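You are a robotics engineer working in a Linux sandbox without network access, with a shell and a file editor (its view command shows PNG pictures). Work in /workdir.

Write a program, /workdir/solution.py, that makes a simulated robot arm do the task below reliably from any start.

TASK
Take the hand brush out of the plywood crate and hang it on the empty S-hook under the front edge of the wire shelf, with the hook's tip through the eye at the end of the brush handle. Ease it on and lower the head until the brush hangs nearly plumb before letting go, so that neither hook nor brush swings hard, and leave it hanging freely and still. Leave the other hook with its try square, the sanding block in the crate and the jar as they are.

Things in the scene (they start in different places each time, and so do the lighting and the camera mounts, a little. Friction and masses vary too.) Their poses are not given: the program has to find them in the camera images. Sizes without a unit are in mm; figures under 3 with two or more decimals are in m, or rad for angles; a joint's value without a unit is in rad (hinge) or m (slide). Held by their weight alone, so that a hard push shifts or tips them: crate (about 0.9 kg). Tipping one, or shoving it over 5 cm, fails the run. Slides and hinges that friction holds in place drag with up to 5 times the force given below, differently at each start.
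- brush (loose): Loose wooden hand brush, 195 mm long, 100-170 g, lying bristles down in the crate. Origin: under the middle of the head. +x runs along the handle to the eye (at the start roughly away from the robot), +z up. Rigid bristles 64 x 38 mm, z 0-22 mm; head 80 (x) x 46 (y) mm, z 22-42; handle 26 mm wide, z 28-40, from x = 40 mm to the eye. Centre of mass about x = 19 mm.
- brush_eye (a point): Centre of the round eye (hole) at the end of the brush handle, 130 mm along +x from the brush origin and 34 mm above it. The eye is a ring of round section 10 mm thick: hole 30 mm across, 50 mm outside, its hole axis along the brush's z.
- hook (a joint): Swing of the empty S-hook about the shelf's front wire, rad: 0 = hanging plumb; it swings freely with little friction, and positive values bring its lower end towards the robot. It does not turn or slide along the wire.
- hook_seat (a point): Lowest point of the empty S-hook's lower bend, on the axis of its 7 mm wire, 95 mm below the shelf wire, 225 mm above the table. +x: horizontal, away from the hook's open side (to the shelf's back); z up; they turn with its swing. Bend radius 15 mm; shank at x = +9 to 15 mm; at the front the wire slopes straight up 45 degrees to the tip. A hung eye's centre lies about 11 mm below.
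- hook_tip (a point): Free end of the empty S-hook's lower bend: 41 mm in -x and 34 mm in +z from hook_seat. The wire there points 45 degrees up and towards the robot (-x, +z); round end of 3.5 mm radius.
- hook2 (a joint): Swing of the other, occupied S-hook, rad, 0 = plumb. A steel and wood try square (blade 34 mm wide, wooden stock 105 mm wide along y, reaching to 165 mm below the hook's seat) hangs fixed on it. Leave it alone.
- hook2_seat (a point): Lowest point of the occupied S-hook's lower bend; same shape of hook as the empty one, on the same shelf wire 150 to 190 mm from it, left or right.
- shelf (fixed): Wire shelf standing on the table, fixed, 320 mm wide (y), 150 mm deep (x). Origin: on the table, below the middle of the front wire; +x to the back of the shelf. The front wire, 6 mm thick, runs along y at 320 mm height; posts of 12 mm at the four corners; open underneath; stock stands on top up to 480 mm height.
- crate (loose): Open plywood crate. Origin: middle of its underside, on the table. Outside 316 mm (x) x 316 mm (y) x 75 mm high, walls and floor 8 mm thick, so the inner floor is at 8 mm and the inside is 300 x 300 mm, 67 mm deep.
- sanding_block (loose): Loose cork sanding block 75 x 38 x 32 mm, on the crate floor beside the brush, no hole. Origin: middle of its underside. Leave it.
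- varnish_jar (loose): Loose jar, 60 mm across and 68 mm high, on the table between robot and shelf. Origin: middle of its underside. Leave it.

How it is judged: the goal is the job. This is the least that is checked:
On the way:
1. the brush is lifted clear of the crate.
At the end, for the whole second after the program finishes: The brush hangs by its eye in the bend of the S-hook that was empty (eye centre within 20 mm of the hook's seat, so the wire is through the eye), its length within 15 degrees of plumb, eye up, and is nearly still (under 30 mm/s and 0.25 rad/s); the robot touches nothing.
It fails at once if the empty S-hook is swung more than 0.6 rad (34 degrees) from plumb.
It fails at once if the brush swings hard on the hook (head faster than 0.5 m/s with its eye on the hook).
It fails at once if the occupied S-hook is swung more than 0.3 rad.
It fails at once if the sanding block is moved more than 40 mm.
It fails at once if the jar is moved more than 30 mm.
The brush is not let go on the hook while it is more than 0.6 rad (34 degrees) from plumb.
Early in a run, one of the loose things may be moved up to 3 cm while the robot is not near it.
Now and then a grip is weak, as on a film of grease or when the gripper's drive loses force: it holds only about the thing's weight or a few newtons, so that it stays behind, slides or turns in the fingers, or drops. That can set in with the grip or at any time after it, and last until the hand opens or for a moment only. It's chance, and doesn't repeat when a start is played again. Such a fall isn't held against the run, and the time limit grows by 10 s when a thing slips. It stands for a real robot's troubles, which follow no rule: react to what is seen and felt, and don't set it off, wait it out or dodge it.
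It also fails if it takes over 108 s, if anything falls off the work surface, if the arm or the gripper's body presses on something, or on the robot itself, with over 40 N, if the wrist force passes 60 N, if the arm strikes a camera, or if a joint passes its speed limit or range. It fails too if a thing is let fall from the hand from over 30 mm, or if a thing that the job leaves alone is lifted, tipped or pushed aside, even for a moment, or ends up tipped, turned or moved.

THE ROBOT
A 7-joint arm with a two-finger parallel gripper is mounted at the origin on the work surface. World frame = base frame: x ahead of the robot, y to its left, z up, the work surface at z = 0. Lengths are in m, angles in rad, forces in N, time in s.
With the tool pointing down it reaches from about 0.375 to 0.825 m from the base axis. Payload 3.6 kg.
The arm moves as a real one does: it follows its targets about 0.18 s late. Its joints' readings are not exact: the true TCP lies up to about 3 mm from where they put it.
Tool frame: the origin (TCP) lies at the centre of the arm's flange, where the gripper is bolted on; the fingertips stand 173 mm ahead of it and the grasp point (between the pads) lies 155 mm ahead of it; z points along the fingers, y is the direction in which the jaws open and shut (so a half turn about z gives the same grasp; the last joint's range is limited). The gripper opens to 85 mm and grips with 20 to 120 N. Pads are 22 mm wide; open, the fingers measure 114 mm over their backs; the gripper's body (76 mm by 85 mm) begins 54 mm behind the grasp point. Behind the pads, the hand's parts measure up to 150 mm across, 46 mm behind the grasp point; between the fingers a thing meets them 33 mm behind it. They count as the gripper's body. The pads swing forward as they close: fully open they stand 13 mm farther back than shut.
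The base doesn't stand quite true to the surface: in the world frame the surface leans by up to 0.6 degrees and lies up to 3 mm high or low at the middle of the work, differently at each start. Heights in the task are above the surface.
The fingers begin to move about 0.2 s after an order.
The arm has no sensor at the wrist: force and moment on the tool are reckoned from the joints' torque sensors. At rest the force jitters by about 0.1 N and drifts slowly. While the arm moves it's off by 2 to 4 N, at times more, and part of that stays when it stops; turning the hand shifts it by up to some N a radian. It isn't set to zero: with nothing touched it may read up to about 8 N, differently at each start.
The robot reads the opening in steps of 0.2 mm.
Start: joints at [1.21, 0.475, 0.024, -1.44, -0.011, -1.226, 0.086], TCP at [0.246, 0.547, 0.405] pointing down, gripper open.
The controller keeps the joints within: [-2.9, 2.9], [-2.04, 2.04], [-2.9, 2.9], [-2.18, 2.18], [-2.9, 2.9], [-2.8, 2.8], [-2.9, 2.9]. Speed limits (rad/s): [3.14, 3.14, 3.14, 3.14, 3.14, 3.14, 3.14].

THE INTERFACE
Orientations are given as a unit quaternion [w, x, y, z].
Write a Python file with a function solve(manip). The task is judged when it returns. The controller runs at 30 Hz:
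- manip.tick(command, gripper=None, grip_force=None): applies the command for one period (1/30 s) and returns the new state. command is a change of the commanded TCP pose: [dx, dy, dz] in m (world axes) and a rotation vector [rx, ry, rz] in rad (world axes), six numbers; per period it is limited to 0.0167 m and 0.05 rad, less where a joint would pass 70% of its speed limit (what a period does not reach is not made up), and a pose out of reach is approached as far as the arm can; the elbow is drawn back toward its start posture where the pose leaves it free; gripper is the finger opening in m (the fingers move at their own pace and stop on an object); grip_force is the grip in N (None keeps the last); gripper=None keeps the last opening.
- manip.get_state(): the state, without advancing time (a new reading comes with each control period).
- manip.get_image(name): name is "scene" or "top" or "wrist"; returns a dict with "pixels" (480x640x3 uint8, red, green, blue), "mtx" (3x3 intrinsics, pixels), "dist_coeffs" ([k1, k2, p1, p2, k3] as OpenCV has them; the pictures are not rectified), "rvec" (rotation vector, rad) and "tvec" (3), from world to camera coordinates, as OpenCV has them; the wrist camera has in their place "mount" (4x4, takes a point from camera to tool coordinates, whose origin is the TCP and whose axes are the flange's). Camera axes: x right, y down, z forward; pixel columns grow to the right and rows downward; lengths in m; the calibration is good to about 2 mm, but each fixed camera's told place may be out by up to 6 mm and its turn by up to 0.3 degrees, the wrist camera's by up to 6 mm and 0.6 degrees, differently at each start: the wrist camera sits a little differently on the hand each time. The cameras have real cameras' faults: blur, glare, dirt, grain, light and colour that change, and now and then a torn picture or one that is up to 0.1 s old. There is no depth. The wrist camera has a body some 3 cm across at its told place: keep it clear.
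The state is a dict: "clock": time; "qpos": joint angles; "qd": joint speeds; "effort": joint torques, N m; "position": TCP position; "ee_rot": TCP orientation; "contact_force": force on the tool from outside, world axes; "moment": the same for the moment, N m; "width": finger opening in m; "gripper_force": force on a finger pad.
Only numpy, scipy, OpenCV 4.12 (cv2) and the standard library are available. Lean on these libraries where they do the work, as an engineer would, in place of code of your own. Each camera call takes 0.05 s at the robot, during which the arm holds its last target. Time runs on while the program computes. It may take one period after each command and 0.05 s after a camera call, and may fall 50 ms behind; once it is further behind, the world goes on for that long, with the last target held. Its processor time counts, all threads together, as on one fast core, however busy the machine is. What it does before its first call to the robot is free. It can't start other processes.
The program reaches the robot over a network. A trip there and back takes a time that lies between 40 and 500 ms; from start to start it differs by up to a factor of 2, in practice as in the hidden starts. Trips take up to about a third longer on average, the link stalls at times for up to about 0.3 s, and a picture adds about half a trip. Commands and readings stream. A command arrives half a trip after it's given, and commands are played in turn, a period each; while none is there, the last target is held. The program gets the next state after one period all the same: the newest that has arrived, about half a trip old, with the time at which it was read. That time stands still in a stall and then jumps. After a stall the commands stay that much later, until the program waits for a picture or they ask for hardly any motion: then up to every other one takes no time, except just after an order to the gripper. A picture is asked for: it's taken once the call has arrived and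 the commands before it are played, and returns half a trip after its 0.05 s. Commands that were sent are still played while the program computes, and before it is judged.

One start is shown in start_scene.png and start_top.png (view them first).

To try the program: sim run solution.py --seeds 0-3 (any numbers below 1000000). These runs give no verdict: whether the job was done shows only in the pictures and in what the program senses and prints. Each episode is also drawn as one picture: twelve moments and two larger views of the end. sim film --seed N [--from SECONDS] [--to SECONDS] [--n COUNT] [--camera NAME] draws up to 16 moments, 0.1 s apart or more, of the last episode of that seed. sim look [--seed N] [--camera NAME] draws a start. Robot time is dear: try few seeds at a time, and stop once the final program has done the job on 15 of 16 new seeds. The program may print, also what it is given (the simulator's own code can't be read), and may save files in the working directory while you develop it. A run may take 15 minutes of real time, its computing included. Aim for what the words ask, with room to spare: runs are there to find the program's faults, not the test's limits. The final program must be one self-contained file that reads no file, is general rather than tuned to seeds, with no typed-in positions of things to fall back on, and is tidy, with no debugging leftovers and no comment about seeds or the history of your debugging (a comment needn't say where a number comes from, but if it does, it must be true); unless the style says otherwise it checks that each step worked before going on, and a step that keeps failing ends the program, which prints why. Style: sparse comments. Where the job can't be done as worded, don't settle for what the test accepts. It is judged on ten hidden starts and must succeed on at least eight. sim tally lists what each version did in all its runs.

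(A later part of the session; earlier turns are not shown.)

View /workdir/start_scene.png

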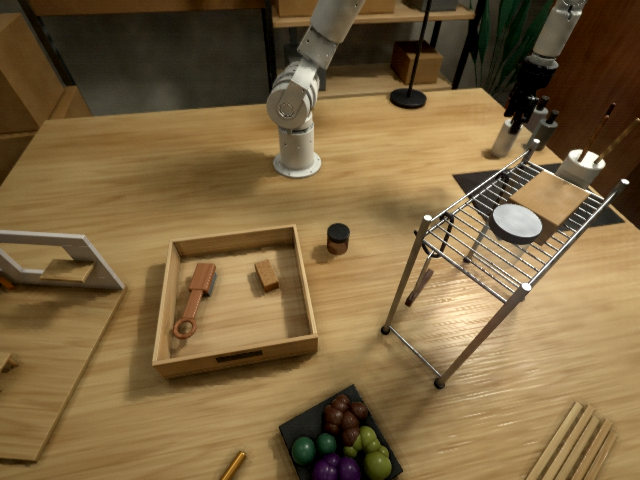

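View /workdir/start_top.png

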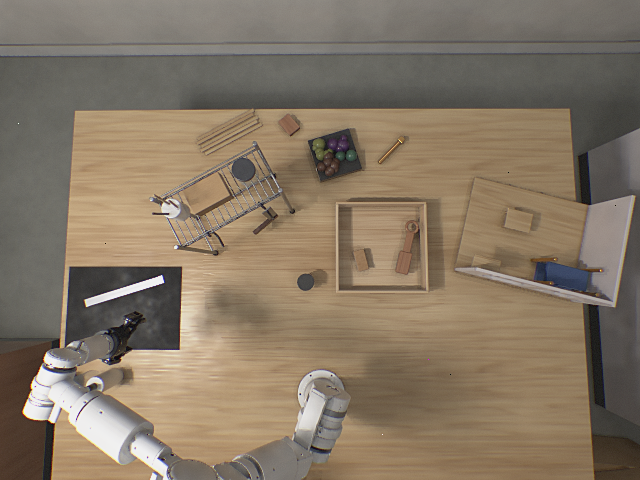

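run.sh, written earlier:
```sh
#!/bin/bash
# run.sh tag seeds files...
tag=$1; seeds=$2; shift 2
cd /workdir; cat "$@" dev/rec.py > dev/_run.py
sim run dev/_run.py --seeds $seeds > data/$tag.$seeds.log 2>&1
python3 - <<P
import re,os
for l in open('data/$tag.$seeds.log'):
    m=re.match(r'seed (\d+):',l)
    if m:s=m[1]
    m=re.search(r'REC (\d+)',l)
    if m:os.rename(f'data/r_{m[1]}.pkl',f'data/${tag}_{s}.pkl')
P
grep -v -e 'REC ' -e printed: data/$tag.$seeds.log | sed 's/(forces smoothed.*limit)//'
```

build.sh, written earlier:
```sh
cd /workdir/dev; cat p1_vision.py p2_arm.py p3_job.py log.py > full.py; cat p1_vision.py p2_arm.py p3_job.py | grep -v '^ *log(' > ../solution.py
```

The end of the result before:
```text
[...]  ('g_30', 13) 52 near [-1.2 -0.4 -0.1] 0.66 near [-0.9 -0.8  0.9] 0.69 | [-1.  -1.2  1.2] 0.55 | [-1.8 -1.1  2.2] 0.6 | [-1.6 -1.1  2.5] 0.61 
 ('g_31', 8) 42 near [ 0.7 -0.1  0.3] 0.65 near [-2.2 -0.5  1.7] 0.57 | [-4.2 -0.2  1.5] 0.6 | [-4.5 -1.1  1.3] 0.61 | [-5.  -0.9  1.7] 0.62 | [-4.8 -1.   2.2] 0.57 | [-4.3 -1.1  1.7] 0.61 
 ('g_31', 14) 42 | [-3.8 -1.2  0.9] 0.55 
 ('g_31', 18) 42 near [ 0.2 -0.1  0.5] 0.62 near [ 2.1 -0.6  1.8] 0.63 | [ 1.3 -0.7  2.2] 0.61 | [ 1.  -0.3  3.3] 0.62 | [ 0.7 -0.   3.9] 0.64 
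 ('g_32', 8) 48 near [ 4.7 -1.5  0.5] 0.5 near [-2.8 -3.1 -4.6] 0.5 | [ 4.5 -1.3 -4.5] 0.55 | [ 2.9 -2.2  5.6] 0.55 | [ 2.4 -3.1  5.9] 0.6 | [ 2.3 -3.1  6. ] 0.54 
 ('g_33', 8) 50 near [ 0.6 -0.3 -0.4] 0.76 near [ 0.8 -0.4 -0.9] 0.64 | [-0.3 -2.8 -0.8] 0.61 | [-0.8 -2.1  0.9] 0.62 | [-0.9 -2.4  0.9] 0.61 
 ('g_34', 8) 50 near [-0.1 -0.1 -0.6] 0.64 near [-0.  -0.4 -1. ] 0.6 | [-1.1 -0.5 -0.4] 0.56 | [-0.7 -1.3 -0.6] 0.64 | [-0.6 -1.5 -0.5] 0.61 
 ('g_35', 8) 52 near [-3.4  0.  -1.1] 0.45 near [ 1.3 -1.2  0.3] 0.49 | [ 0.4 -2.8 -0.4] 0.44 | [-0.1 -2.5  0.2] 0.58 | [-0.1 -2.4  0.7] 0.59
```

```bash
cd /workdir; grep -h " seat " data/[b-g]*.log | cut -c1-120; ls dev/t*.py | tr '\n' ' '; grep -l fit_fallen dev/t*.py
```

```text
    seat 88 [1.4 -0.5 8.3] 7.08
    seat 101 [1.0 -0.8 6.6] 7.91
    seat 112 [1.2 -0.5 5.9] 9.59
    seat 98 [1.5 0.1 8.6] 8.20
    seat 13 [1.4 -1.1 14.9] 9.28
    seat 103 [1.3 -0.2 6.1] 8.79
    seat 81 [1.0 -0.6 8.0] 3.70
    seat 110 [1.2 -0.5 5.9] 8.66
    seat 97 [1.1 -0.3 7.0] [3.6 5.7 8.9 8.0 8.1 9.9 8.6 8.0 8.3]
    seat 24 [0.6 -1.7 16.6] [3.4 4.1 5.4 4.3 -2.3 -3.8 -3.7 -3.8 -3.8]
    seat 82 [0.9 -0.6 8.4] [3.8 6.7 8.3 8.9 9.0 11.2 10.6 10.2 10.3]
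    seat 108 [1.7 -0.2 8.3] [5.0 7.6 7.2 6.9 7.6 10.3 10.8 10.1 10.1]
    seat 37 [0.9 -0.6 12.2] [4.0 8.1 8.8 8.9 7.4 9.8 8.8 7.5 8.0]
    seat 120 [0.9 -0.4 8.2] [3.5 6.0 8.1 7.9 8.1 7.1 7.2 7.1 6.7]
    seat 56 [1.0 -0.6 11.8] [2.8 6.4 8.0 8.2 8.1 11.1 9.0 7.9]
    seat 198 [-1.0 -2.6 0.2] [2.3 2.1 3.2 3.8 3.5 1.0 -0.3 -0.2]
    seat 118 [-0.3 -1.3 7.3] [3.9 7.5 9.6 8.4 7.4 3.3 0.0 0.1]
    seat 109 [1.8 -0.3 9.0] [3.0 6.0 7.5 7.9 8.1 9.7 9.8 10.1]
    seat 99 [1.0 -0.3 7.6] [3.7 6.9 8.8 7.6 7.7 6.9 6.4 6.6]
    seat 116 [1.7 -0.2 8.3] [3.1 6.8 8.8 8.8 8.0 9.6 10.3 9.8]
    seat 100 [1.3 -1.0 8.7] [3.2 5.6 7.2 7.5 7.2 8.5 8.7 8.6]
dev/t1.py dev/t10.py dev/t11.py dev/t12.py dev/t2.py dev/t3.py dev/t31.py dev/t32.py dev/t33.py dev/t34.py dev/t35.py dev/t36.py dev/t4.py dev/t5.py dev/t6.py dev/t7.py dev/t8.py dev/t9.py dev/t11.py
```

```bash
cd /workdir/dev; grep -n "measure_held\|best_slide" p*.py; python3 - <<'E'
from ed import ed
ed('p3_job.py','''        fit = fit_held(view, self.held_square)
        if not fresh and fit_held(view, self.held, .05)[1] > max(fit[1] - .06, .44):''','''        fit = measure_held(view, self.held_square)
        if not fresh and fit_held(view, self.held, .05)[1] > max(fit[1] - .025, .44):''',
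'''            other = most_likely(fits[:5], [view])
''','''            other = measure_held(view, most_likely(fits[:5], [view])[2])
''',
'np.percentile(felt, 80) > 3.2','np.percentile(felt, 80) > 5',
'((.068, .019, 60), (.048, .019, 65), (.030, .018, 72), (.012, .016, 78))','((.068, .021, 60), (.048, .021, 65), (.030, .019, 72), (.012, .016, 78))')
ed('p1_vision.py','''def best_slide(fit):
    """The best of the fits started at several places along the brush, where it has false optima."""
    return max(((fit(shift(s, 0, s / 5)), s) for s in np.linspace(-.012, .012, 7)),
               key=lambda found: found[0][1] - 2 * abs(found[1]))[0]


def measure_held(view, held):
    return fit_held(view, best_slide(lambda slide: fit_held(view, held @ slide))[2])
''','''def measure_held(view, held):
    """As fit_held, but started at several places along the line of sight, where the fit has false optima."""
    fits = {s: fit_held(view, held @ shift(s, 0, s / 5)) for s in np.linspace(-.012, .012, 7)}
    best = max(fits, key=lambda s: fits[s][1] - 2 * abs(s))
    return fit_held(view, fits[best][2])
''')
E
sh build.sh; cat t11.py; python3 t11.py; python3 t12.py; grep -h -B1 -A1 " track " ../data/{b,c,d,e,f,g}*.log | grep -e track -e wide | cut -c1-110 | awk '$3+0==0' | grep -v -e '4[0-9]\.[0-9] -\?[0-9]\.[0-9] [45][0-9]\.[0-9] '
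```

```text
p1_vision.py:471:def best_slide(fit):
p1_vision.py:477:def measure_held(view, held):
p1_vision.py:478:    return fit_held(view, best_slide(lambda slide: fit_held(view, held @ slide))[2])
from v import *
L=[]
for n,t in [('c_12',25),('c_13',32),('c_13',55),('c_16',27),('d_14',29),('d_17',26),('d_17',36),('d_17',71),('e_17',26),('e_20',22),('e_21',22),('e_21',31)]:
    d=rec(n);V=views(d);m=calibrate_mount(V[2])[0];V=views(d,m)
    a,b=[v for v,i in zip(V,d['im']) if i[2]['clock']>t and i[0]=='wrist'][:2]
    C=inv(a.T);r=C[:3,:3]@[0,-.2,1];near=C[:3,3]-r*C[2,3]/r[2];t0=time.time()
    sc=[spot_brush([a],l,around(near,.18)) for l in LIES[:8]];t0=time.time()
    g=guess_brush([a],LIES[:8],around(near,.18))[:4];near=apply(g[0],MIDDLE)
    B,q=fit_fallen([a,b],g+guess_brush([b],LIES,around(near,.09))[:10])
    log(n,B,q,colour_match(a,B),colour_match(b,B),norm(near-apply(B,MIDDLE))*1e3,max(s for _,s in sc),max([s for T,s in sc if norm(apply(T,MIDDLE)-near)>.09]+[0]),time.time()-t0);L.append(draw(b,BRUSH,B)[:380])
tile(L,3,'a.png')
c_12 [499.1 -170.6 13.3 -0.9 -0.1 0.7] 0.68 0.90 0.89 9.53 0.81 0.43 1.95
c_13 [512.1 186.5 42.7 63.1 0.3 -180.0] 0.55 0.81 0.83 4.53 0.61 0.37 1.98
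c_13 [468.0 -191.9 49.1 1.6 0.1 -179.8] 0.60 0.85 0.87 3.48 0.75 0.43 1.93
c_16 [483.9 44.6 0.6 34.0 -0.3 -0.5] 0.69 0.91 0.89 3.14 0.78 0.48 1.91
d_14 [497.9 -244.7 9.8 -11.6 -0.4 0.6] 0.64 0.89 0.86 6.22 0.80 0.37 1.91
d_17 [553.5 -147.3 30.7 45.4 -1.0 89.3] 0.51 0.89 0.79 26.01 0.61 0.33 1.84
d_17 [553.5 -146.7 30.1 45.5 -0.2 91.2] 0.52 0.88 0.80 27.27 0.80 0 1.90
d_17 [482.2 -172.8 36.5 -53.0 -11.5 89.6] 0.54 0.82 0.78 9.19 0.65 0.40 1.85
e_17 [510.2 17.8 3.0 33.3 0.2 0.6] 0.55 0.56 0.76 2.56 0.61 0.37 1.90
e_20 [438.6 -158.1 12.7 -4.5 -0.5 -0.7] 0.59 0.91 0.87 19.50 0.81 0.48 1.90
e_21 [437.9 235.7 40.0 17.5 0.6 -179.7] 0.45 0.79 0.75 7.21 0.73 0.46 1.80
e_21 [436.6 234.4 44.2 17.0 0.4 -179.9] 0.42 0.80 0.78 2.68 0.56 0.46 1.86
path 4 7 0.64
no roomy path
path -8 7 2.52
path -8 0 2.14
0.565 11 1 a52 tw4 p81 c9/18/56/9 s0.03/0.11/0.03 | 1 a52 tw4 p81 c25/18/56/25 s0.01/0.09/0.01 | 1 a52 tw-8 p81 c13/20/57/13 s0.06/0.08/0.06 | 1 a45 tw-8 p87 c10/20/57/10 s0.03/0.03/0.03
path -4 3 0.67
path 4 0 1.89
path -12 7 0.07
path -8 7 1.58
0.565 21 1 a52 tw-4 p84 c9/20/57/9 s0.05/0.16/0.05 | 1 a52 tw4 p87 c13/18/56/13 s0.03/0.16/0.03 | 1 a52 tw-12 p81 c17/20/58/17 s0.02/0.05/0.02 | 1 a52 tw-8 p81 c13/20/57/13 s0.02/0.05/0.02
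path -4 3 0.67
path 0 0 3.97
no roomy path
no roomy path
0.565 32 1 a52 tw-4 p84 c9/20/57/9 s0.16/0.25/0.14 | 1 a42 tw0 p87 c24/19/57/24 s0.04/0.18/0.04 | 1 a52 tw0 p81 c7/19/57/7 s0.00/0.07/0.00 | 0 a52 tw0 p81 c7/19/57/7 s-0.02/0.04/-0.02
path -4 3 0.69
path -4 0 0.24
path -8 0 2.18
path -8 0 2.11
0.59 11 1 a52 tw-4 p84 c9/20/57/9 s0.04/0.14/0.04 | 1 a52 tw-4 p87 c24/20/57/24 s0.02/0.12/0.02 | 1 a45 tw-8 p87 c12/20/57/12 s0.05/0.06/0.05 | 1 a42 tw-8 p87 c10/20/57/10 s0.06/0.06/0.06
path -4 3 0.67
path 0 0 5.74
path -8 7 2.52
path -8 7 2.52
0.59 21 1 a52 tw-4 p84 c9/20/57/9 s0.12/0.22/0.12 | 1 a50 tw0 p87 c20/19/57/20 s0.05/0.19/0.05 | 1 a52 tw-8 p81 c13/20/57/13 s0.07/0.11/0.07 | 1 a52 tw-8 p81 c13/20/57/13 s0.08/0.11/0.08
path -4 3 0.67
path 0 0 15.71
path -8 7 2.52
path -8 7 1.25
0.59 32 1 a52 tw-4 p84 c9/20/57/9 s0.22/0.32/0.20 | 1 a42 tw0 p87 c24/19/57/24 s0.10/0.24/0.10 | 1 a52 tw-8 p81 c13/20/57/13 s0.04/0.10/0.04 | 1 a52 tw-8 p81 c13/20/57/13 s0.02/0.08/0.02
path -4 3 0.70
path 0 0 7.87
path -8 0 3.52
path -8 0 2.12
0.63 11 1 a52 tw-4 p84 c9/20/57/9 s0.19/0.26/0.19 | 1 a42 tw0 p87 c24/19/57/24 s0.06/0.17/0.06 | 1 a42 tw-8 p87 c13/20/57/13 s0.23/0.23/0.23 | 1 a42 tw-8 p87 c10/20/57/10 s0.27/0.27/0.27
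path -4 3 0.69
path 0 0 11.72
path -8 0 3.52
path -8 0 2.12
0.63 21 1 a52 tw-4 p84 c9/20/57/9 s0.24/0.33/0.24 | 1 a42 tw0 p87 c24/19/57/24 s0.08/0.24/0.08 | 1 a42 tw-8 p87 c13/20/57/13 s0.15/0.19/0.15 | 1 a42 tw-8 p87 c10/20/57/10 s0.18/0.20/0.18
path -4 3 0.68
path 0 0 16.38
path -8 0 3.52
path -8 0 2.12
0.63 32 1 a52 tw-4 p84 c9/20/57/9 s0.34/0.42/0.31 | 1 a42 tw0 p87 c24/19/57/24 s0.18/0.34/0.18 | 1 a42 tw-8 p87 c13/20/57/13 s0.06/0.18/0.06 | 1 a42 tw-8 p87 c10/20/57/10 s0.07/0.16/0.07
    track 21.19 [20.2 -0.5 38.5 -0.0 2.0 -0.1] 0.65 44.32 91.60 -1.90
    track 24.29 [19.9 -0.1 40.2 0.2 0.8 0.2] 0.70 44.32 91.59 -1.80
    track 39.21 [-26.0 0.2 38.3 -0.6 47.3 -0.4] 0.56 44.50 91.46 -1.39
    track 45.22 [-26.2 -0.1 38.6 -0.2 47.7 -0.1] 0.66 44.50 91.75 -2.04
    track 50.84 [-26.2 0.1 38.6 -0.8 47.8 -0.7] 0.66 44.50 91.79 -2.14
    track 19.31 [0.6 2.3 30.9 -178.5 -73.3 179.2] 0.34 0.00 0.00 -1.87
    track 31.45 [18.8 3.3 32.1 0.4 -1.7 0.1] 0.66 52.87 103.45 -1.96
    track 20.38 [20.3 -0.5 39.5 0.0 0.5 -0.0] 0.76 44.50 81.46 -1.88
    track 22.70 [20.4 -0.2 39.8 -0.2 0.4 0.2] 0.79 44.50 81.48 -1.73
    track 46.02 [15.4 0.5 1.5 -0.7 14.2 179.0] 0.56 35.24 79.74 -1.90
    track 51.18 [15.4 -0.0 -1.7 0.1 13.5 -179.6] 0.67 35.24 79.78 -1.95
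    track 69.94 [-13.3 -0.1 -1.2 -0.6 -49.7 179.8] 0.52 34.89 79.59 -1.32
    track 74.79 [-13.1 -0.2 -1.6 -0.3 -50.4 179.7] 0.60 34.89 80.00 -1.99
    track 80.38 [-13.3 -0.1 -1.3 -0.4 -50.6 179.9] 0.65 34.89 80.08 -2.15
    track 42.41 [20.0 0.1 37.5 -0.1 -0.5 0.8] 0.71 44.50 81.51 -1.91
    track 22.45 [20.9 0.1 39.8 -0.0 0.6 2.0] 0.67 44.50 82.13 -1.63
    track 60.55 [63.8 1.8 33.3 -2.4 0.3 -90.5] 0.41 10.68 82.62 -0.80
    track 94.13 [64.4 8.6 33.3 -3.1 0.2 -90.2] 0.42 10.86 78.65 -0.81
    track 42.02 [20.7 -0.3 50.0 0.6 -15.2 0.2] 0.59 45.92 3.88 -1.99
    track 46.36 [20.2 -0.1 38.9 0.5 -14.5 0.3] 0.66 44.50 82.04 -1.99
    track 22.49 [20.7 0.0 39.1 0.1 0.2 0.2] 0.72 44.50 82.06 -1.73
    track 60.21 [131.3 19.2 42.7 0.0 1.0 -0.2] 0.67 9.61 71.29 -1.45
    track 37.75 [59.9 -0.7 38.4 0.2 -0.8 0.2] 0.62 24.56 78.37 -1.80
    track 36.46 [20.3 0.5 38.9 -0.1 0.1 0.6] 0.65 44.50 81.65 -1.95
    track 41.58 [20.2 -0.2 37.6 0.4 -1.5 1.1] 0.77 44.50 81.59 -1.74
    track 22.62 [21.0 0.2 42.9 -0.2 1.2 1.5] 0.69 44.32 83.29 -1.66
    track 26.48 [-18.5 -0.1 39.4 0.2 40.0 -0.7] 0.55 44.32 81.59 -1.96
    track 68.93 [-10.8 -0.5 39.9 0.8 41.4 0.2] 0.65 44.50 81.39 -1.45
```

```bash
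cd /workdir/dev; cat > t37.py <<'E'
from v import *
import re,glob
for f in sorted(glob.glob('../data/[b-g].*.log')):
    tag=f.split('/')[-1][0]
    for l in open(f):
        m=re.match(r'seed (\d+):',l)
        if m: n=f'{tag}_{m[1]}'
        m=re.match(r'\s+track ([\d.]+) \[(.*)\] ([\d.]+)',l)
        if not m: continue
        g=np.array(m[2].split(),float)
        if 38<g[4]<55 and abs(g[5])<10 and g[2]<45: continue
        d=rec(n);V=views(d);V=views(d,calibrate_mount(V[2])[0])
        i=np.argmin([abs(x[2]['clock']-float(m[1])) for x in d['im']]);v=V[i]
        G=pose(g[:3]/1e3,Rotation.from_euler('ZYX',g[3:],degrees=True).as_rotvec());h=GRASP_POINT@DOWN@inv(G)
        t=time.time();fit=measure_held(v,h)
        print(n,g,m[3],'->',sh(inv(fit[0])@v.tool@GRASP_POINT@DOWN),round(fit[1],2),round(1e3*norm(apply(inv(v.tool)@fit[0],EYE)-apply(h,EYE)),1),round(time.time()-t,2))
E
python3 t37.py; cd ..; awk 'length>120' solution.py; python3 -m pyflakes solution.py 2>&1 | head; grep -n "#" solution.py | grep -v -- "-----"
```

```text
b_8 [20.2 -0.5 38.5 -0.   2.  -0.1] 0.65 -> [20.2 -0.7 36.6  0.1  1.2 -0.3] 0.62 0.3 0.1
b_8 [19.9 -0.1 40.2  0.2  0.8  0.2] 0.70 -> [20.  -0.3 37.   0.3 -1.  -0. ] 0.66 0.3 0.1
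b_11 [   0.6    2.3   30.9 -178.5  -73.3  179.2] 0.34 -> [  -9.     1.5   32.4 -177.7  -73.7  179.2] 0.31 9.7 0.1
b_11 [18.8  3.3 32.1  0.4 -1.7  0.1] 0.66 -> [18.8  3.2 30.3  0.5 -2.9  0.4] 0.66 0.5 0.1
c_11 [20.3 -0.5 39.5  0.   0.5 -0. ] 0.76 -> [20.4 -0.4 38.7 -0.   0.3 -0.5] 0.71 0.5 0.1
c_11 [20.4 -0.2 39.8 -0.2  0.4  0.2] 0.79 -> [20.5 -0.4 38.  -0.1 -0.   0.4] 0.75 1.0 0.11
c_13 [ 15.4   0.5   1.5  -0.7  14.2 179. ] 0.56 -> [ 15.7   0.5   1.9  -0.9  14.1 178.7] 0.55 0.6 0.12
c_13 [  15.4   -0.    -1.7    0.1   13.5 -179.6] 0.67 -> [  15.9    0.4    0.8    0.    13.9 -179.4] 0.67 1.8 0.12
c_13 [-13.3  -0.1  -1.2  -0.6 -49.7 179.8] 0.52 -> [-12.9  -0.2  -1.2  -0.4 -50.2 179.7] 0.54 1.3 0.13
c_13 [-13.1  -0.2  -1.6  -0.3 -50.4 179.7] 0.60 -> [-12.7  -0.4  -1.4  -0.1 -51.1 179.8] 0.62 1.8 0.12
c_13 [-13.3  -0.1  -1.3  -0.4 -50.6 179.9] 0.65 -> [ -12.9   -0.2   -1.2   -0.3  -51.2 -179.8] 0.7 1.7 0.12
c_14 [-46.6  -0.1  40.2   0.6 -38.5  -1.4] 0.63 -> [-46.5   0.2  40.8   1.1 -38.3  -2.3] 0.64 0.1 0.15
c_16 [20.   0.1 37.5 -0.1 -0.5  0.8] 0.71 -> [20.2 -0.2 34.9  0.1 -1.6  0.3] 0.66 0.4 0.11
d_14 [20.9  0.1 39.8 -0.   0.6  2. ] 0.67 -> [20.9  0.2 40.3 -0.1  1.2  2.4] 0.64 0.8 0.11
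d_17 [ 63.8   1.8  33.3  -2.4   0.3 -90.5] 0.41 -> [ 64.2   0.4  33.6  -3.6   0.2 -90.1] 0.39 2.8 0.1
d_17 [ 64.4   8.6  33.3  -3.1   0.2 -90.2] 0.42 -> [ 64.6  13.8  32.3  -6.9  -0.6 -90.4] 0.39 1.0 0.11
e_17 [ 20.7  -0.3  50.    0.6 -15.2   0.2] 0.59 -> [ 20.8  -0.2  50.6   0.5 -14.9   0.3] 0.57 0.1 0.11
e_17 [ 20.2  -0.1  38.9   0.5 -14.5   0.3] 0.66 -> [ 21.3  -0.2  38.1   0.7 -13.8  -0.5] 0.64 2.3 0.11
e_19 [20.7  0.  39.1  0.1  0.2  0.2] 0.72 -> [20.7 -0.2 37.7  0.2 -0.2  0.5] 0.67 0.6 0.11
e_19 [131.3  19.2  42.7   0.    1.   -0.2] 0.67 -> [131.   18.9  41.7  -0.1   2.2  -0.5] 0.64 1.0 0.07
e_20 [59.9 -0.7 38.4  0.2 -0.8  0.2] 0.62 -> [59.9 -0.2 38.9 -0.6 -0.8  2.7] 0.6 0.5 0.12
f_21 [20.3  0.5 38.9 -0.1  0.1  0.6] 0.65 -> [20.4 -0.1 35.4  0.3 -1.5  0.5] 0.6 0.5 0.11
f_21 [20.2 -0.2 37.6  0.4 -1.5  1.1] 0.77 -> [20.2 -0.3 33.7  0.4 -3.7  1.2] 0.74 0.3 0.11
g_30 [21.   0.2 42.9 -0.2  1.2  1.5] 0.69 -> [21.4  0.1 43.7 -0.2  1.7  1.8] 0.66 0.4 0.11
135:CROWN = np.array([.150, 0, .034])  # the part of the ring that rests on the hook
146:# From the hand the brush is seen nearly end-on, and only its crosswise edges tell how far away it is.
184:        # As cv2.projectPoints, without its Jacobians and safe outside the field of view.
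253:        # Reweighted least squares from many starts at once, on the linearised model.
380:    if lying[2, 2] < .5:  # the bristles show, less red than what is around them
642:        self.target = view.tool  # commands are increments, and their sum drifts
648:PLUMB = 87.5 * DEG  # the bristles' weight makes the brush hang a little off vertical
676:    holds += [(shift(EYE[0], y, .037), RING_GRIP, .2) for y in (-.0185, .0185)]  # one finger in the eye
715:        # The table beyond the crate and the shelf is not surveyed: keep out.
855:        self.near = None  # where the brush was last known to be
863:        # Past the plain limit, the run can only be going on in the time added for a slip.
```

```bash
cd /workdir/dev; ./run.sh h 31-31 dev/full.py | cut -c1-170; ./run.sh h 36-38 dev/full.py | cut -c1-170
```

```text
seed 31: ran (49.03 s, 1.3 s of it while the program computed)
  peaks : {'wrist_N': 9.91, 'joint_speed': 0.4}
    table 0.17 0.64 0.78 0.49 0.68 [610.0 174.0 0.0 22.0 0.0 0.0] [424.5 75.1 0.0 0.0 0.0 0.0]
    hook [2.3 -88.9 229.4 10.2 0.4 0.0] 0.70 0.20 1.80
    upright [453.2 -175.7 6.6 11.1 0.2 -0.1] 0.69 0.72
    things [-60.8 75.2 6.6 14.1 0.2 -0.1] 0.62 [424.5 72.1 0.0 0.0 0.0 0.0] 0.76
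    block [-51.5 -75.2 4.7 -174.1 0.1 -0.0] 0.51
    direct 8.02
    path 0 0 5.10
    near [456.5 -174.8 7.7 11.0 0.2 -0.1] 0.65
    track 22.12 [-5.9 -0.1 43.4 0.1 40.3 0.2] 0.61 44.14 85.11 -1.50
    path 0 0 1.56
    track 26.57 [-5.5 -0.0 43.9 0.6 40.2 0.5] 0.61 44.14 85.33 -1.95
    path 0 0 1.12
    same 32.27 0.61 -2.13
    path 0 0 1.12
    seat 128 [0.2 -0.0 6.8] [4.3 6.5 8.9 10.3 4.5 1.2 -0.2 -0.1]
    end 45.12 [-0.2 -1.6 0.2 -0.4 -0.5 0.6] 0.59 0.65
    end 45.91 [-0.1 -1.0 0.0 -0.5 -0.6 0.4] 0.60 0.64
    end 46.85 [-0.3 -1.3 -0.3 -0.5 -0.5 0.5] 0.60 0.64
    end 47.47 [-0.1 -1.1 -0.1 -0.4 -0.6 0.7] 0.60 0.64
     47.5 s: the brush hangs still on the hook
seed 31 drawn, picture: /workdir/pics/film_49_31.png
1 run
seed 36: ran (53.35 s, 1.19 s of it while the program computed)
  peaks : {'wrist_N': 6.76, 'joint_speed': 0.33}
    table 0.28 0.67 0.82 0.71 0.73 [582.0 202.0 0.0 22.0 0.0 0.0] [391.3 63.3 0.0 0.0 0.0 0.0]
    hook [-3.5 -89.2 229.0 10.7 0.7 0.3] 0.80 0.24 1.25
    upright [490.7 -341.9 9.4 11.7 0.3 0.1] 0.76 0.92
    things [-46.2 -88.3 9.4 15.7 0.3 0.1] 0.64 [391.3 63.3 0.0 0.0 0.0 0.0] 0.83
    block [-36.0 52.5 4.8 93.0 0.0 -0.0] 0.41
    direct 1.34
    path 0 0 5.40
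    near [487.5 -340.3 10.1 11.1 0.2 0.1] 0.64
    track 24.70 [-26.1 -0.6 41.5 1.2 50.0 0.2] 0.51 44.50 81.26 -1.17
    path 0 0 4.34
    track 30.23 [-25.7 -0.3 41.9 0.4 50.6 -0.5] 0.64 44.50 81.46 -1.98
    path 0 0 5.68
    same 35.77 0.67 -2.11
    path 0 0 5.68
    seat 112 [0.3 -0.7 6.1] [3.4 5.7 8.1 8.6 7.7 9.9 8.8 8.5]
    end 47.93 [-3.8 -0.2 -2.6 0.3 -0.5 -0.8] 0.64 0.77
    end 48.87 [-2.7 -0.7 -3.3 0.3 -0.4 -0.6] 0.66 0.81
    end 49.99 [-2.8 -0.4 -3.0 0.4 -0.6 -0.7] 0.66 0.80
    end 50.84 [-3.1 -0.8 -3.2 0.3 -0.5 -0.9] 0.67 0.79
    end 51.79 [-3.2 -0.8 -3.4 0.3 -0.5 -1.0] 0.66 0.79
     51.8 s: the brush hangs still on the hook
seed 37: ran (50.19 s, 1.18 s of it while the program computed)
  peaks : {'wrist_N': 10.58, 'joint_speed': 0.31}
    table 0.24 0.69 0.81 0.68 0.73 [610.0 226.0 0.0 26.0 0.0 0.0] [385.5 57.9 0.0 0.0 0.0 0.0]
    hook [-5.5 -90.1 224.6 10.6 0.9 -0.0] 0.79 0.25 1.36
    upright [461.7 -152.0 8.7 -2.1 -0.0 -0.1] 0.75 0.79
    things [-57.7 63.1 8.7 0.9 -0.0 -0.1] 0.67 [400.5 57.9 0.0 0.0 0.0 0.0] 0.88
    block [-54.9 -79.8 6.4 9.0 0.3 0.2] 0.62
    direct 14.14
    path 0 0 8.64
    near [459.5 -151.5 8.2 -2.5 0.0 -0.2] 0.71
    track 21.27 [-10.2 -0.2 42.5 0.9 41.8 0.5] 0.62 44.32 81.30 -1.46
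    path 0 0 7.68
    track 26.16 [-9.5 0.2 43.2 0.4 42.6 0.3] 0.68 44.32 81.46 -1.93
    path 0 0 9.58
    same 31.56 0.65 -2.09
    path 0 0 9.58
    seat 132 [1.0 -0.4 4.9] [3.6 7.6 9.8 10.1 10.2 7.1 6.4 6.5]
    end 44.72 [-0.5 1.5 -1.7 0.6 -0.4 0.2] 0.63 0.81
    end 45.68 [-0.3 -0.4 -0.5 0.7 -0.5 0.0] 0.65 0.81
    end 46.79 [-0.3 -0.6 -0.7 0.6 -0.3 -0.0] 0.62 0.81
    end 47.62 [-0.3 -0.6 -0.7 0.6 -0.4 -0.1] 0.63 0.81
    end 48.58 [-0.3 -0.7 -0.6 0.6 -0.4 -0.2] 0.61 0.79
     48.6 s: the brush hangs still on the hook
seed 38: ran (44.09 s, 1.43 s of it while the program computed)
  peaks : {'wrist_N': 9.64, 'joint_speed': 0.34}
    table 0.21 0.64 0.78 0.66 0.69 [590.0 194.0 0.0 24.0 0.0 0.0] [408.5 70.1 0.0 0.0 0.0 0.0]
    hook [0.0 74.4 222.3 10.8 1.2 0.2] 0.72 1.37 0.25
    upright [474.5 -174.6 8.9 -0.4 0.2 0.1] 0.83 0.92
    things [-48.9 75.6 8.9 0.6 0.2 0.1] 0.59 [408.5 67.1 0.0 0.0 0.0 0.0] 0.80
    block [-45.9 -77.0 5.9 -12.6 0.0 0.1] 0.70
    direct 9.71
    path -12 0 3.63
    near [473.6 -175.0 8.6 -0.5 -0.0 -0.0] 0.75
    track 19.88 [-31.0 -0.7 42.1 1.1 51.8 0.1] 0.59 44.32 81.29 -1.36
    path -8 0 0.77
    track 24.97 [-30.3 0.1 42.6 0.5 52.3 -0.2] 0.60 44.32 81.55 -2.06
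    path -8 0 1.51
    same 30.02 0.61 -2.12
    path -8 0 1.51
    seat 72 [2.2 -0.2 11.4] [2.4 5.7 7.1 6.0 6.3 6.3 5.8 6.0]
    end 40.33 [-0.6 2.4 -2.9 1.1 -0.3 -9.8] 0.71 0.79
    end 41.08 [-1.4 2.8 -2.6 1.0 -0.3 -9.9] 0.72 0.79
    end 42.00 [-1.2 2.7 -2.7 1.0 -0.3 -9.8] 0.72 0.78
    end 42.61 [-1.2 2.7 -2.7 1.0 -0.3 -9.7] 0.72 0.79
     42.6 s: the brush hangs still on the hook
seed 36 drawn, picture: /workdir/pics/film_52_36.png
seed 37 drawn, picture: /workdir/pics/film_52_37.png
seed 38 drawn, picture: /workdir/pics/film_52_38.png
3 run
```

```bash
cd /workdir; sh dev/build.sh; md5sum solution.py; grep -n "log(" solution.py; sim run solution.py --seeds 100-103 | sed 's/(forces smoothed.*limit)//'; sim run solution.py --seeds 104-107 | sed 's/(forces smoothed.*limit)//'
```

```text
1b8f81cd798ac1129980eb3b2fbc2190  solution.py
198:        logs = np.log(cv2.GaussianBlur(self.pixels.astype("f4"), (0, 0), .8) + 12)
seed 100: ran (55.37 s, 1.52 s of it while the program computed)
  peaks : {'wrist_N': 9.29, 'joint_speed': 0.3}
  printed:
     24.1 s: the grip is weak; gripping again
     53.8 s: the brush hangs still on the hook
seed 101: ran (50.78 s, 1.3 s of it while the program computed)
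  peaks : {'wrist_N': 9.62, 'joint_speed': 0.31}
  printed:
     49.3 s: the brush hangs still on the hook
seed 102: ran (49.47 s, 1.34 s of it while the program computed)
  peaks : {'wrist_N': 8.76, 'joint_speed': 0.38}
  printed:
     47.9 s: the brush hangs still on the hook
seed 103: ran (53.01 s, 1.64 s of it while the program computed)
  peaks : {'wrist_N': 10.46, 'joint_speed': 0.38}
  printed:
     51.5 s: the brush hangs still on the hook
seed 100 drawn, picture: /workdir/pics/film_56_100.png
seed 101 drawn, picture: /workdir/pics/film_56_101.png
seed 102 drawn, picture: /workdir/pics/film_56_102.png
seed 103 drawn, picture: /workdir/pics/film_56_103.png
4 run
seed 104: ran (51.32 s, 1.16 s of it while the program computed)
  peaks : {'wrist_N': 10.0, 'joint_speed': 0.26}
  printed:
     49.8 s: the brush hangs still on the hook
seed 105: ran (46.28 s, 1.18 s of it while the program computed)
  peaks : {'wrist_N': 7.02, 'joint_speed': 0.35}
  printed:
     44.8 s: the brush hangs still on the hook
seed 106: ran (73.05 s, 2.05 s of it while the program computed)
  peaks : {'wrist_N': 12.94, 'joint_speed': 0.35}
  printed:
     14.3 s: moving the brush to where it can be gripped for hanging
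     22.5 s: the grip is weak; gripping again
     26.6 s: the grip is weak; gripping again
     71.5 s: the brush hangs still on the hook
seed 107: ran (52.08 s, 1.18 s of it while the program computed)
  peaks : {'wrist_N': 12.15, 'joint_speed': 0.33}
  printed:
     50.5 s: the brush hangs still on the hook
seed 104 drawn, picture: /workdir/pics/film_60_104.png
seed 105 drawn, picture: /workdir/pics/film_60_105.png
seed 106 drawn, picture: /workdir/pics/film_60_106.png
seed 107 drawn, picture: /workdir/pics/film_60_107.png
4 run
```

View /workdir/pics/film_60_106.png

```bash
cd /workdir; python3 -c "
import cv2;print(cv2.imread('pics/film_60_106.png').shape)"; sim run solution.py --seeds 108-111 | sed 's/(forces smoothed.*limit)//'
```

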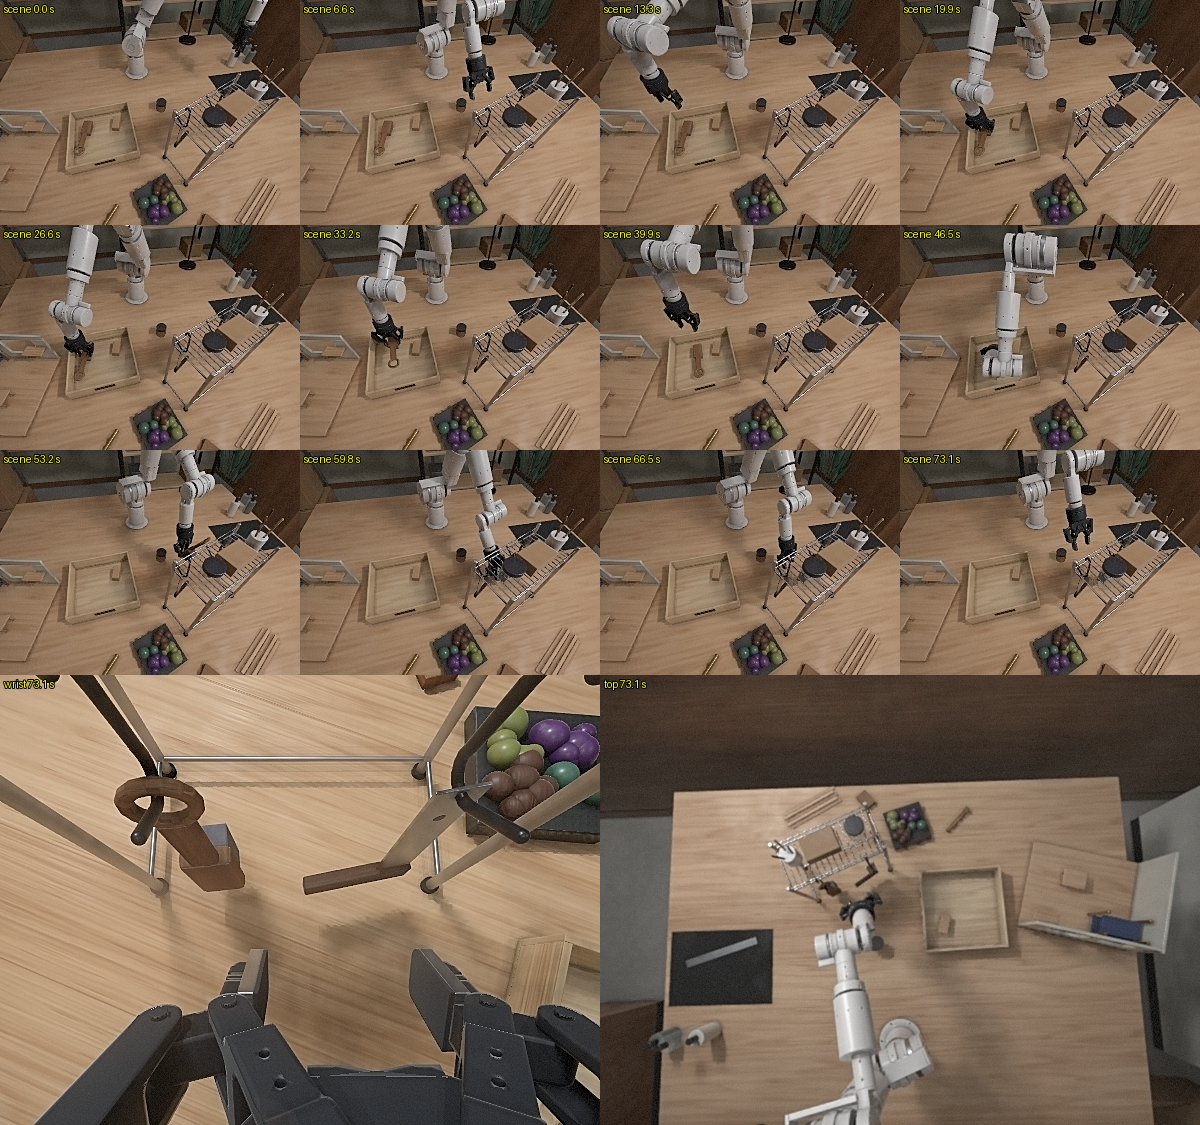

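```text
(1125, 1200, 3)
seed 108: ran (48.68 s, 1.23 s of it while the program computed)
  peaks : {'wrist_N': 14.27, 'joint_speed': 0.33}
  printed:
     47.1 s: the brush hangs still on the hook
seed 109: ran (45.14 s, 1.34 s of it while the program computed)
  peaks : {'wrist_N': 10.25, 'joint_speed': 0.28}
  printed:
     43.7 s: the brush hangs still on the hook
seed 110: ran (45.48 s, 1.29 s of it while the program computed)
  peaks : {'wrist_N': 8.39, 'joint_speed': 0.32}
  printed:
     44.0 s: the brush hangs still on the hook
seed 111: ran (51.93 s, 1.57 s of it while the program computed)
  peaks : {'wrist_N': 8.91, 'joint_speed': 0.39}
  printed:
     50.4 s: the brush hangs still on the hook
seed 108 drawn, picture: /workdir/pics/film_64_108.png
seed 109 drawn, picture: /workdir/pics/film_64_109.png
seed 110 drawn, picture: /workdir/pics/film_64_110.png
seed 111 drawn, picture: /workdir/pics/film_64_111.png
4 run
```

```bash
cd /workdir; sim run solution.py --seeds 112-115 | sed 's/(forces smoothed.*limit)//'; python3 - <<'E'
import cv2,glob,numpy as np
A,B=[],[]
for s in range(100,116):
    a=cv2.imread(sorted(glob.glob(f'pics/film_*_{s}.png'))[-1])
    A.append(cv2.putText(cv2.resize(a[675:1000,:600],(480,260)),str(s),(200,30),0,.9,(0,255,0),2))
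    B.append(cv2.putText(np.hstack([a[70:200,30:270],a[520:650,930:1170]]),str(s),(5,20),0,.6,(0,255,0),2))
g=lambda L:np.vstack([np.hstack(L[i:i+4]) for i in range(0,16,4)])
cv2.imwrite('pics/a.png',np.vstack([g(A),g(B)]))
E
sim tally | tail -25; md5sum solution.py
```

View /workdir/pics/a.png

```text
seed 112: ran (46.9 s, 1.37 s of it while the program computed)
  peaks : {'wrist_N': 15.27, 'joint_speed': 0.25}
  printed:
     45.4 s: the brush hangs still on the hook
seed 113: ran (46.08 s, 1.27 s of it while the program computed)
  peaks : {'wrist_N': 9.44, 'joint_speed': 0.34}
  printed:
     44.6 s: the brush hangs still on the hook
seed 114: ran (66.78 s, 1.93 s of it while the program computed)
  peaks : {'wrist_N': 20.62, 'joint_speed': 0.38}
  printed:
     14.2 s: moving the brush to where it can be gripped for hanging
     65.2 s: the brush hangs still on the hook
seed 115: ran (50.65 s, 1.29 s of it while the program computed)
  peaks : {'wrist_N': 8.57, 'joint_speed': 0.3}
  printed:
     49.1 s: the brush hangs still on the hook
seed 112 drawn, picture: /workdir/pics/film_68_112.png
seed 113 drawn, picture: /workdir/pics/film_68_113.png
seed 114 drawn, picture: /workdir/pics/film_68_114.png
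seed 115 drawn, picture: /workdir/pics/film_68_115.png
4 run
versions 1-13: 33 runs
version 14, dev/_run.py: 1 runs, on seeds 14; peak wrist force 51 N, highest fall 62 mm, largest shift of a thing to be left alone 0 mm
version 15, dev/_run.py: 1 runs, on seeds 17; peak wrist force 13 N, highest fall 120 mm, largest shift of a thing to be left alone 5 mm
version 16, dev/_run.py: 1 runs, on seeds 18; peak wrist force 17 N, highest fall 0 mm, largest shift of a thing to be left alone 0 mm
version 17, dev/_run.py: 1 runs, on seeds 17; peak wrist force 12 N, highest fall 210 mm, largest shift of a thing to be left alone 0 mm
version 18, dev/_run.py: 1 runs, on seeds 19; peak wrist force 21 N, highest fall 1 mm, largest shift of a thing to be left alone 0 mm
version 19, dev/_run.py: 1 runs, on seeds 20; peak wrist force 42 N, highest fall 0 mm, largest shift of a thing to be left alone 0 mm
version 20, dev/_run.py: 1 runs, on seeds 20; peak wrist force 26 N, highest fall 13 mm, largest shift of a thing to be left alone 0 mm
version 21, dev/_run.py: 1 runs, on seeds 21; peak wrist force 22 N, highest fall 42 mm, largest shift of a thing to be left alone 0 mm
version 22, dev/_run.py: 1 runs, on seeds 21; peak wrist force 22 N, highest fall 0 mm, largest shift of a thing to be left alone 0 mm
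version 23, dev/_run.py: 6 runs, on seeds 30-35; peak wrist force 26 N, highest fall 2 mm, largest shift of a thing to be left alone 0 mm
version 24, dev/_run.py: 4 runs, on seeds 31,36-38; peak wrist force 11 N, highest fall 0 mm, largest shift of a thing to be left alone 0 mm
version 25, solution.py as it stands: 16 runs, on seeds 100-115; peak wrist force 21 N, highest fall 0 mm, largest shift of a thing to be left alone 0 mm
1b8f81cd798ac1129980eb3b2fbc2190  solution.py
```

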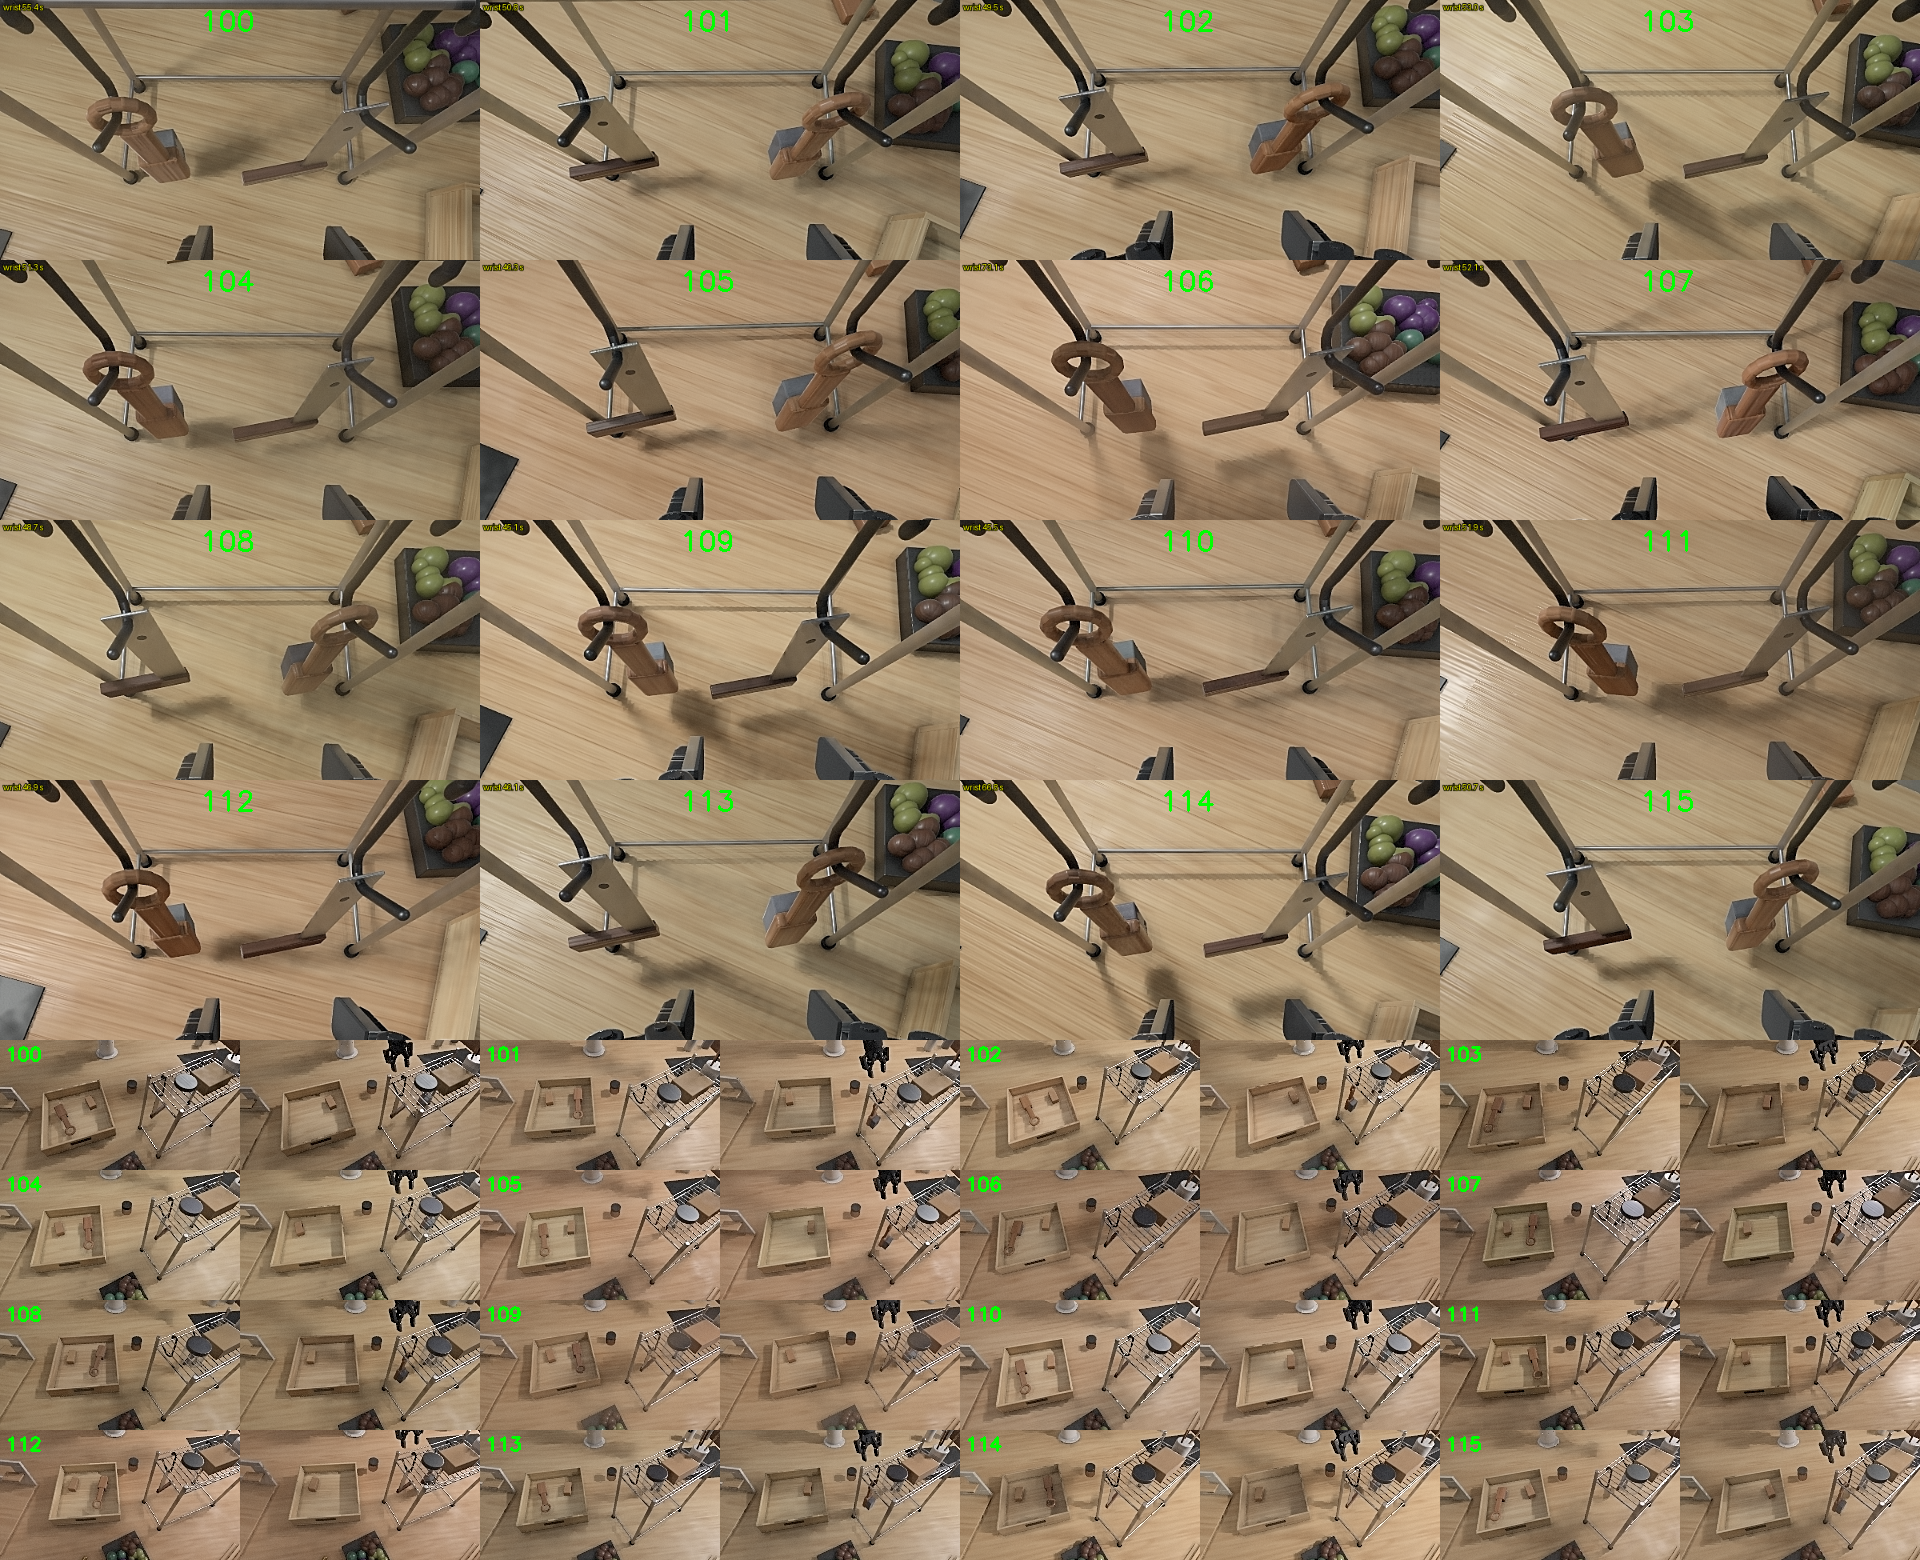

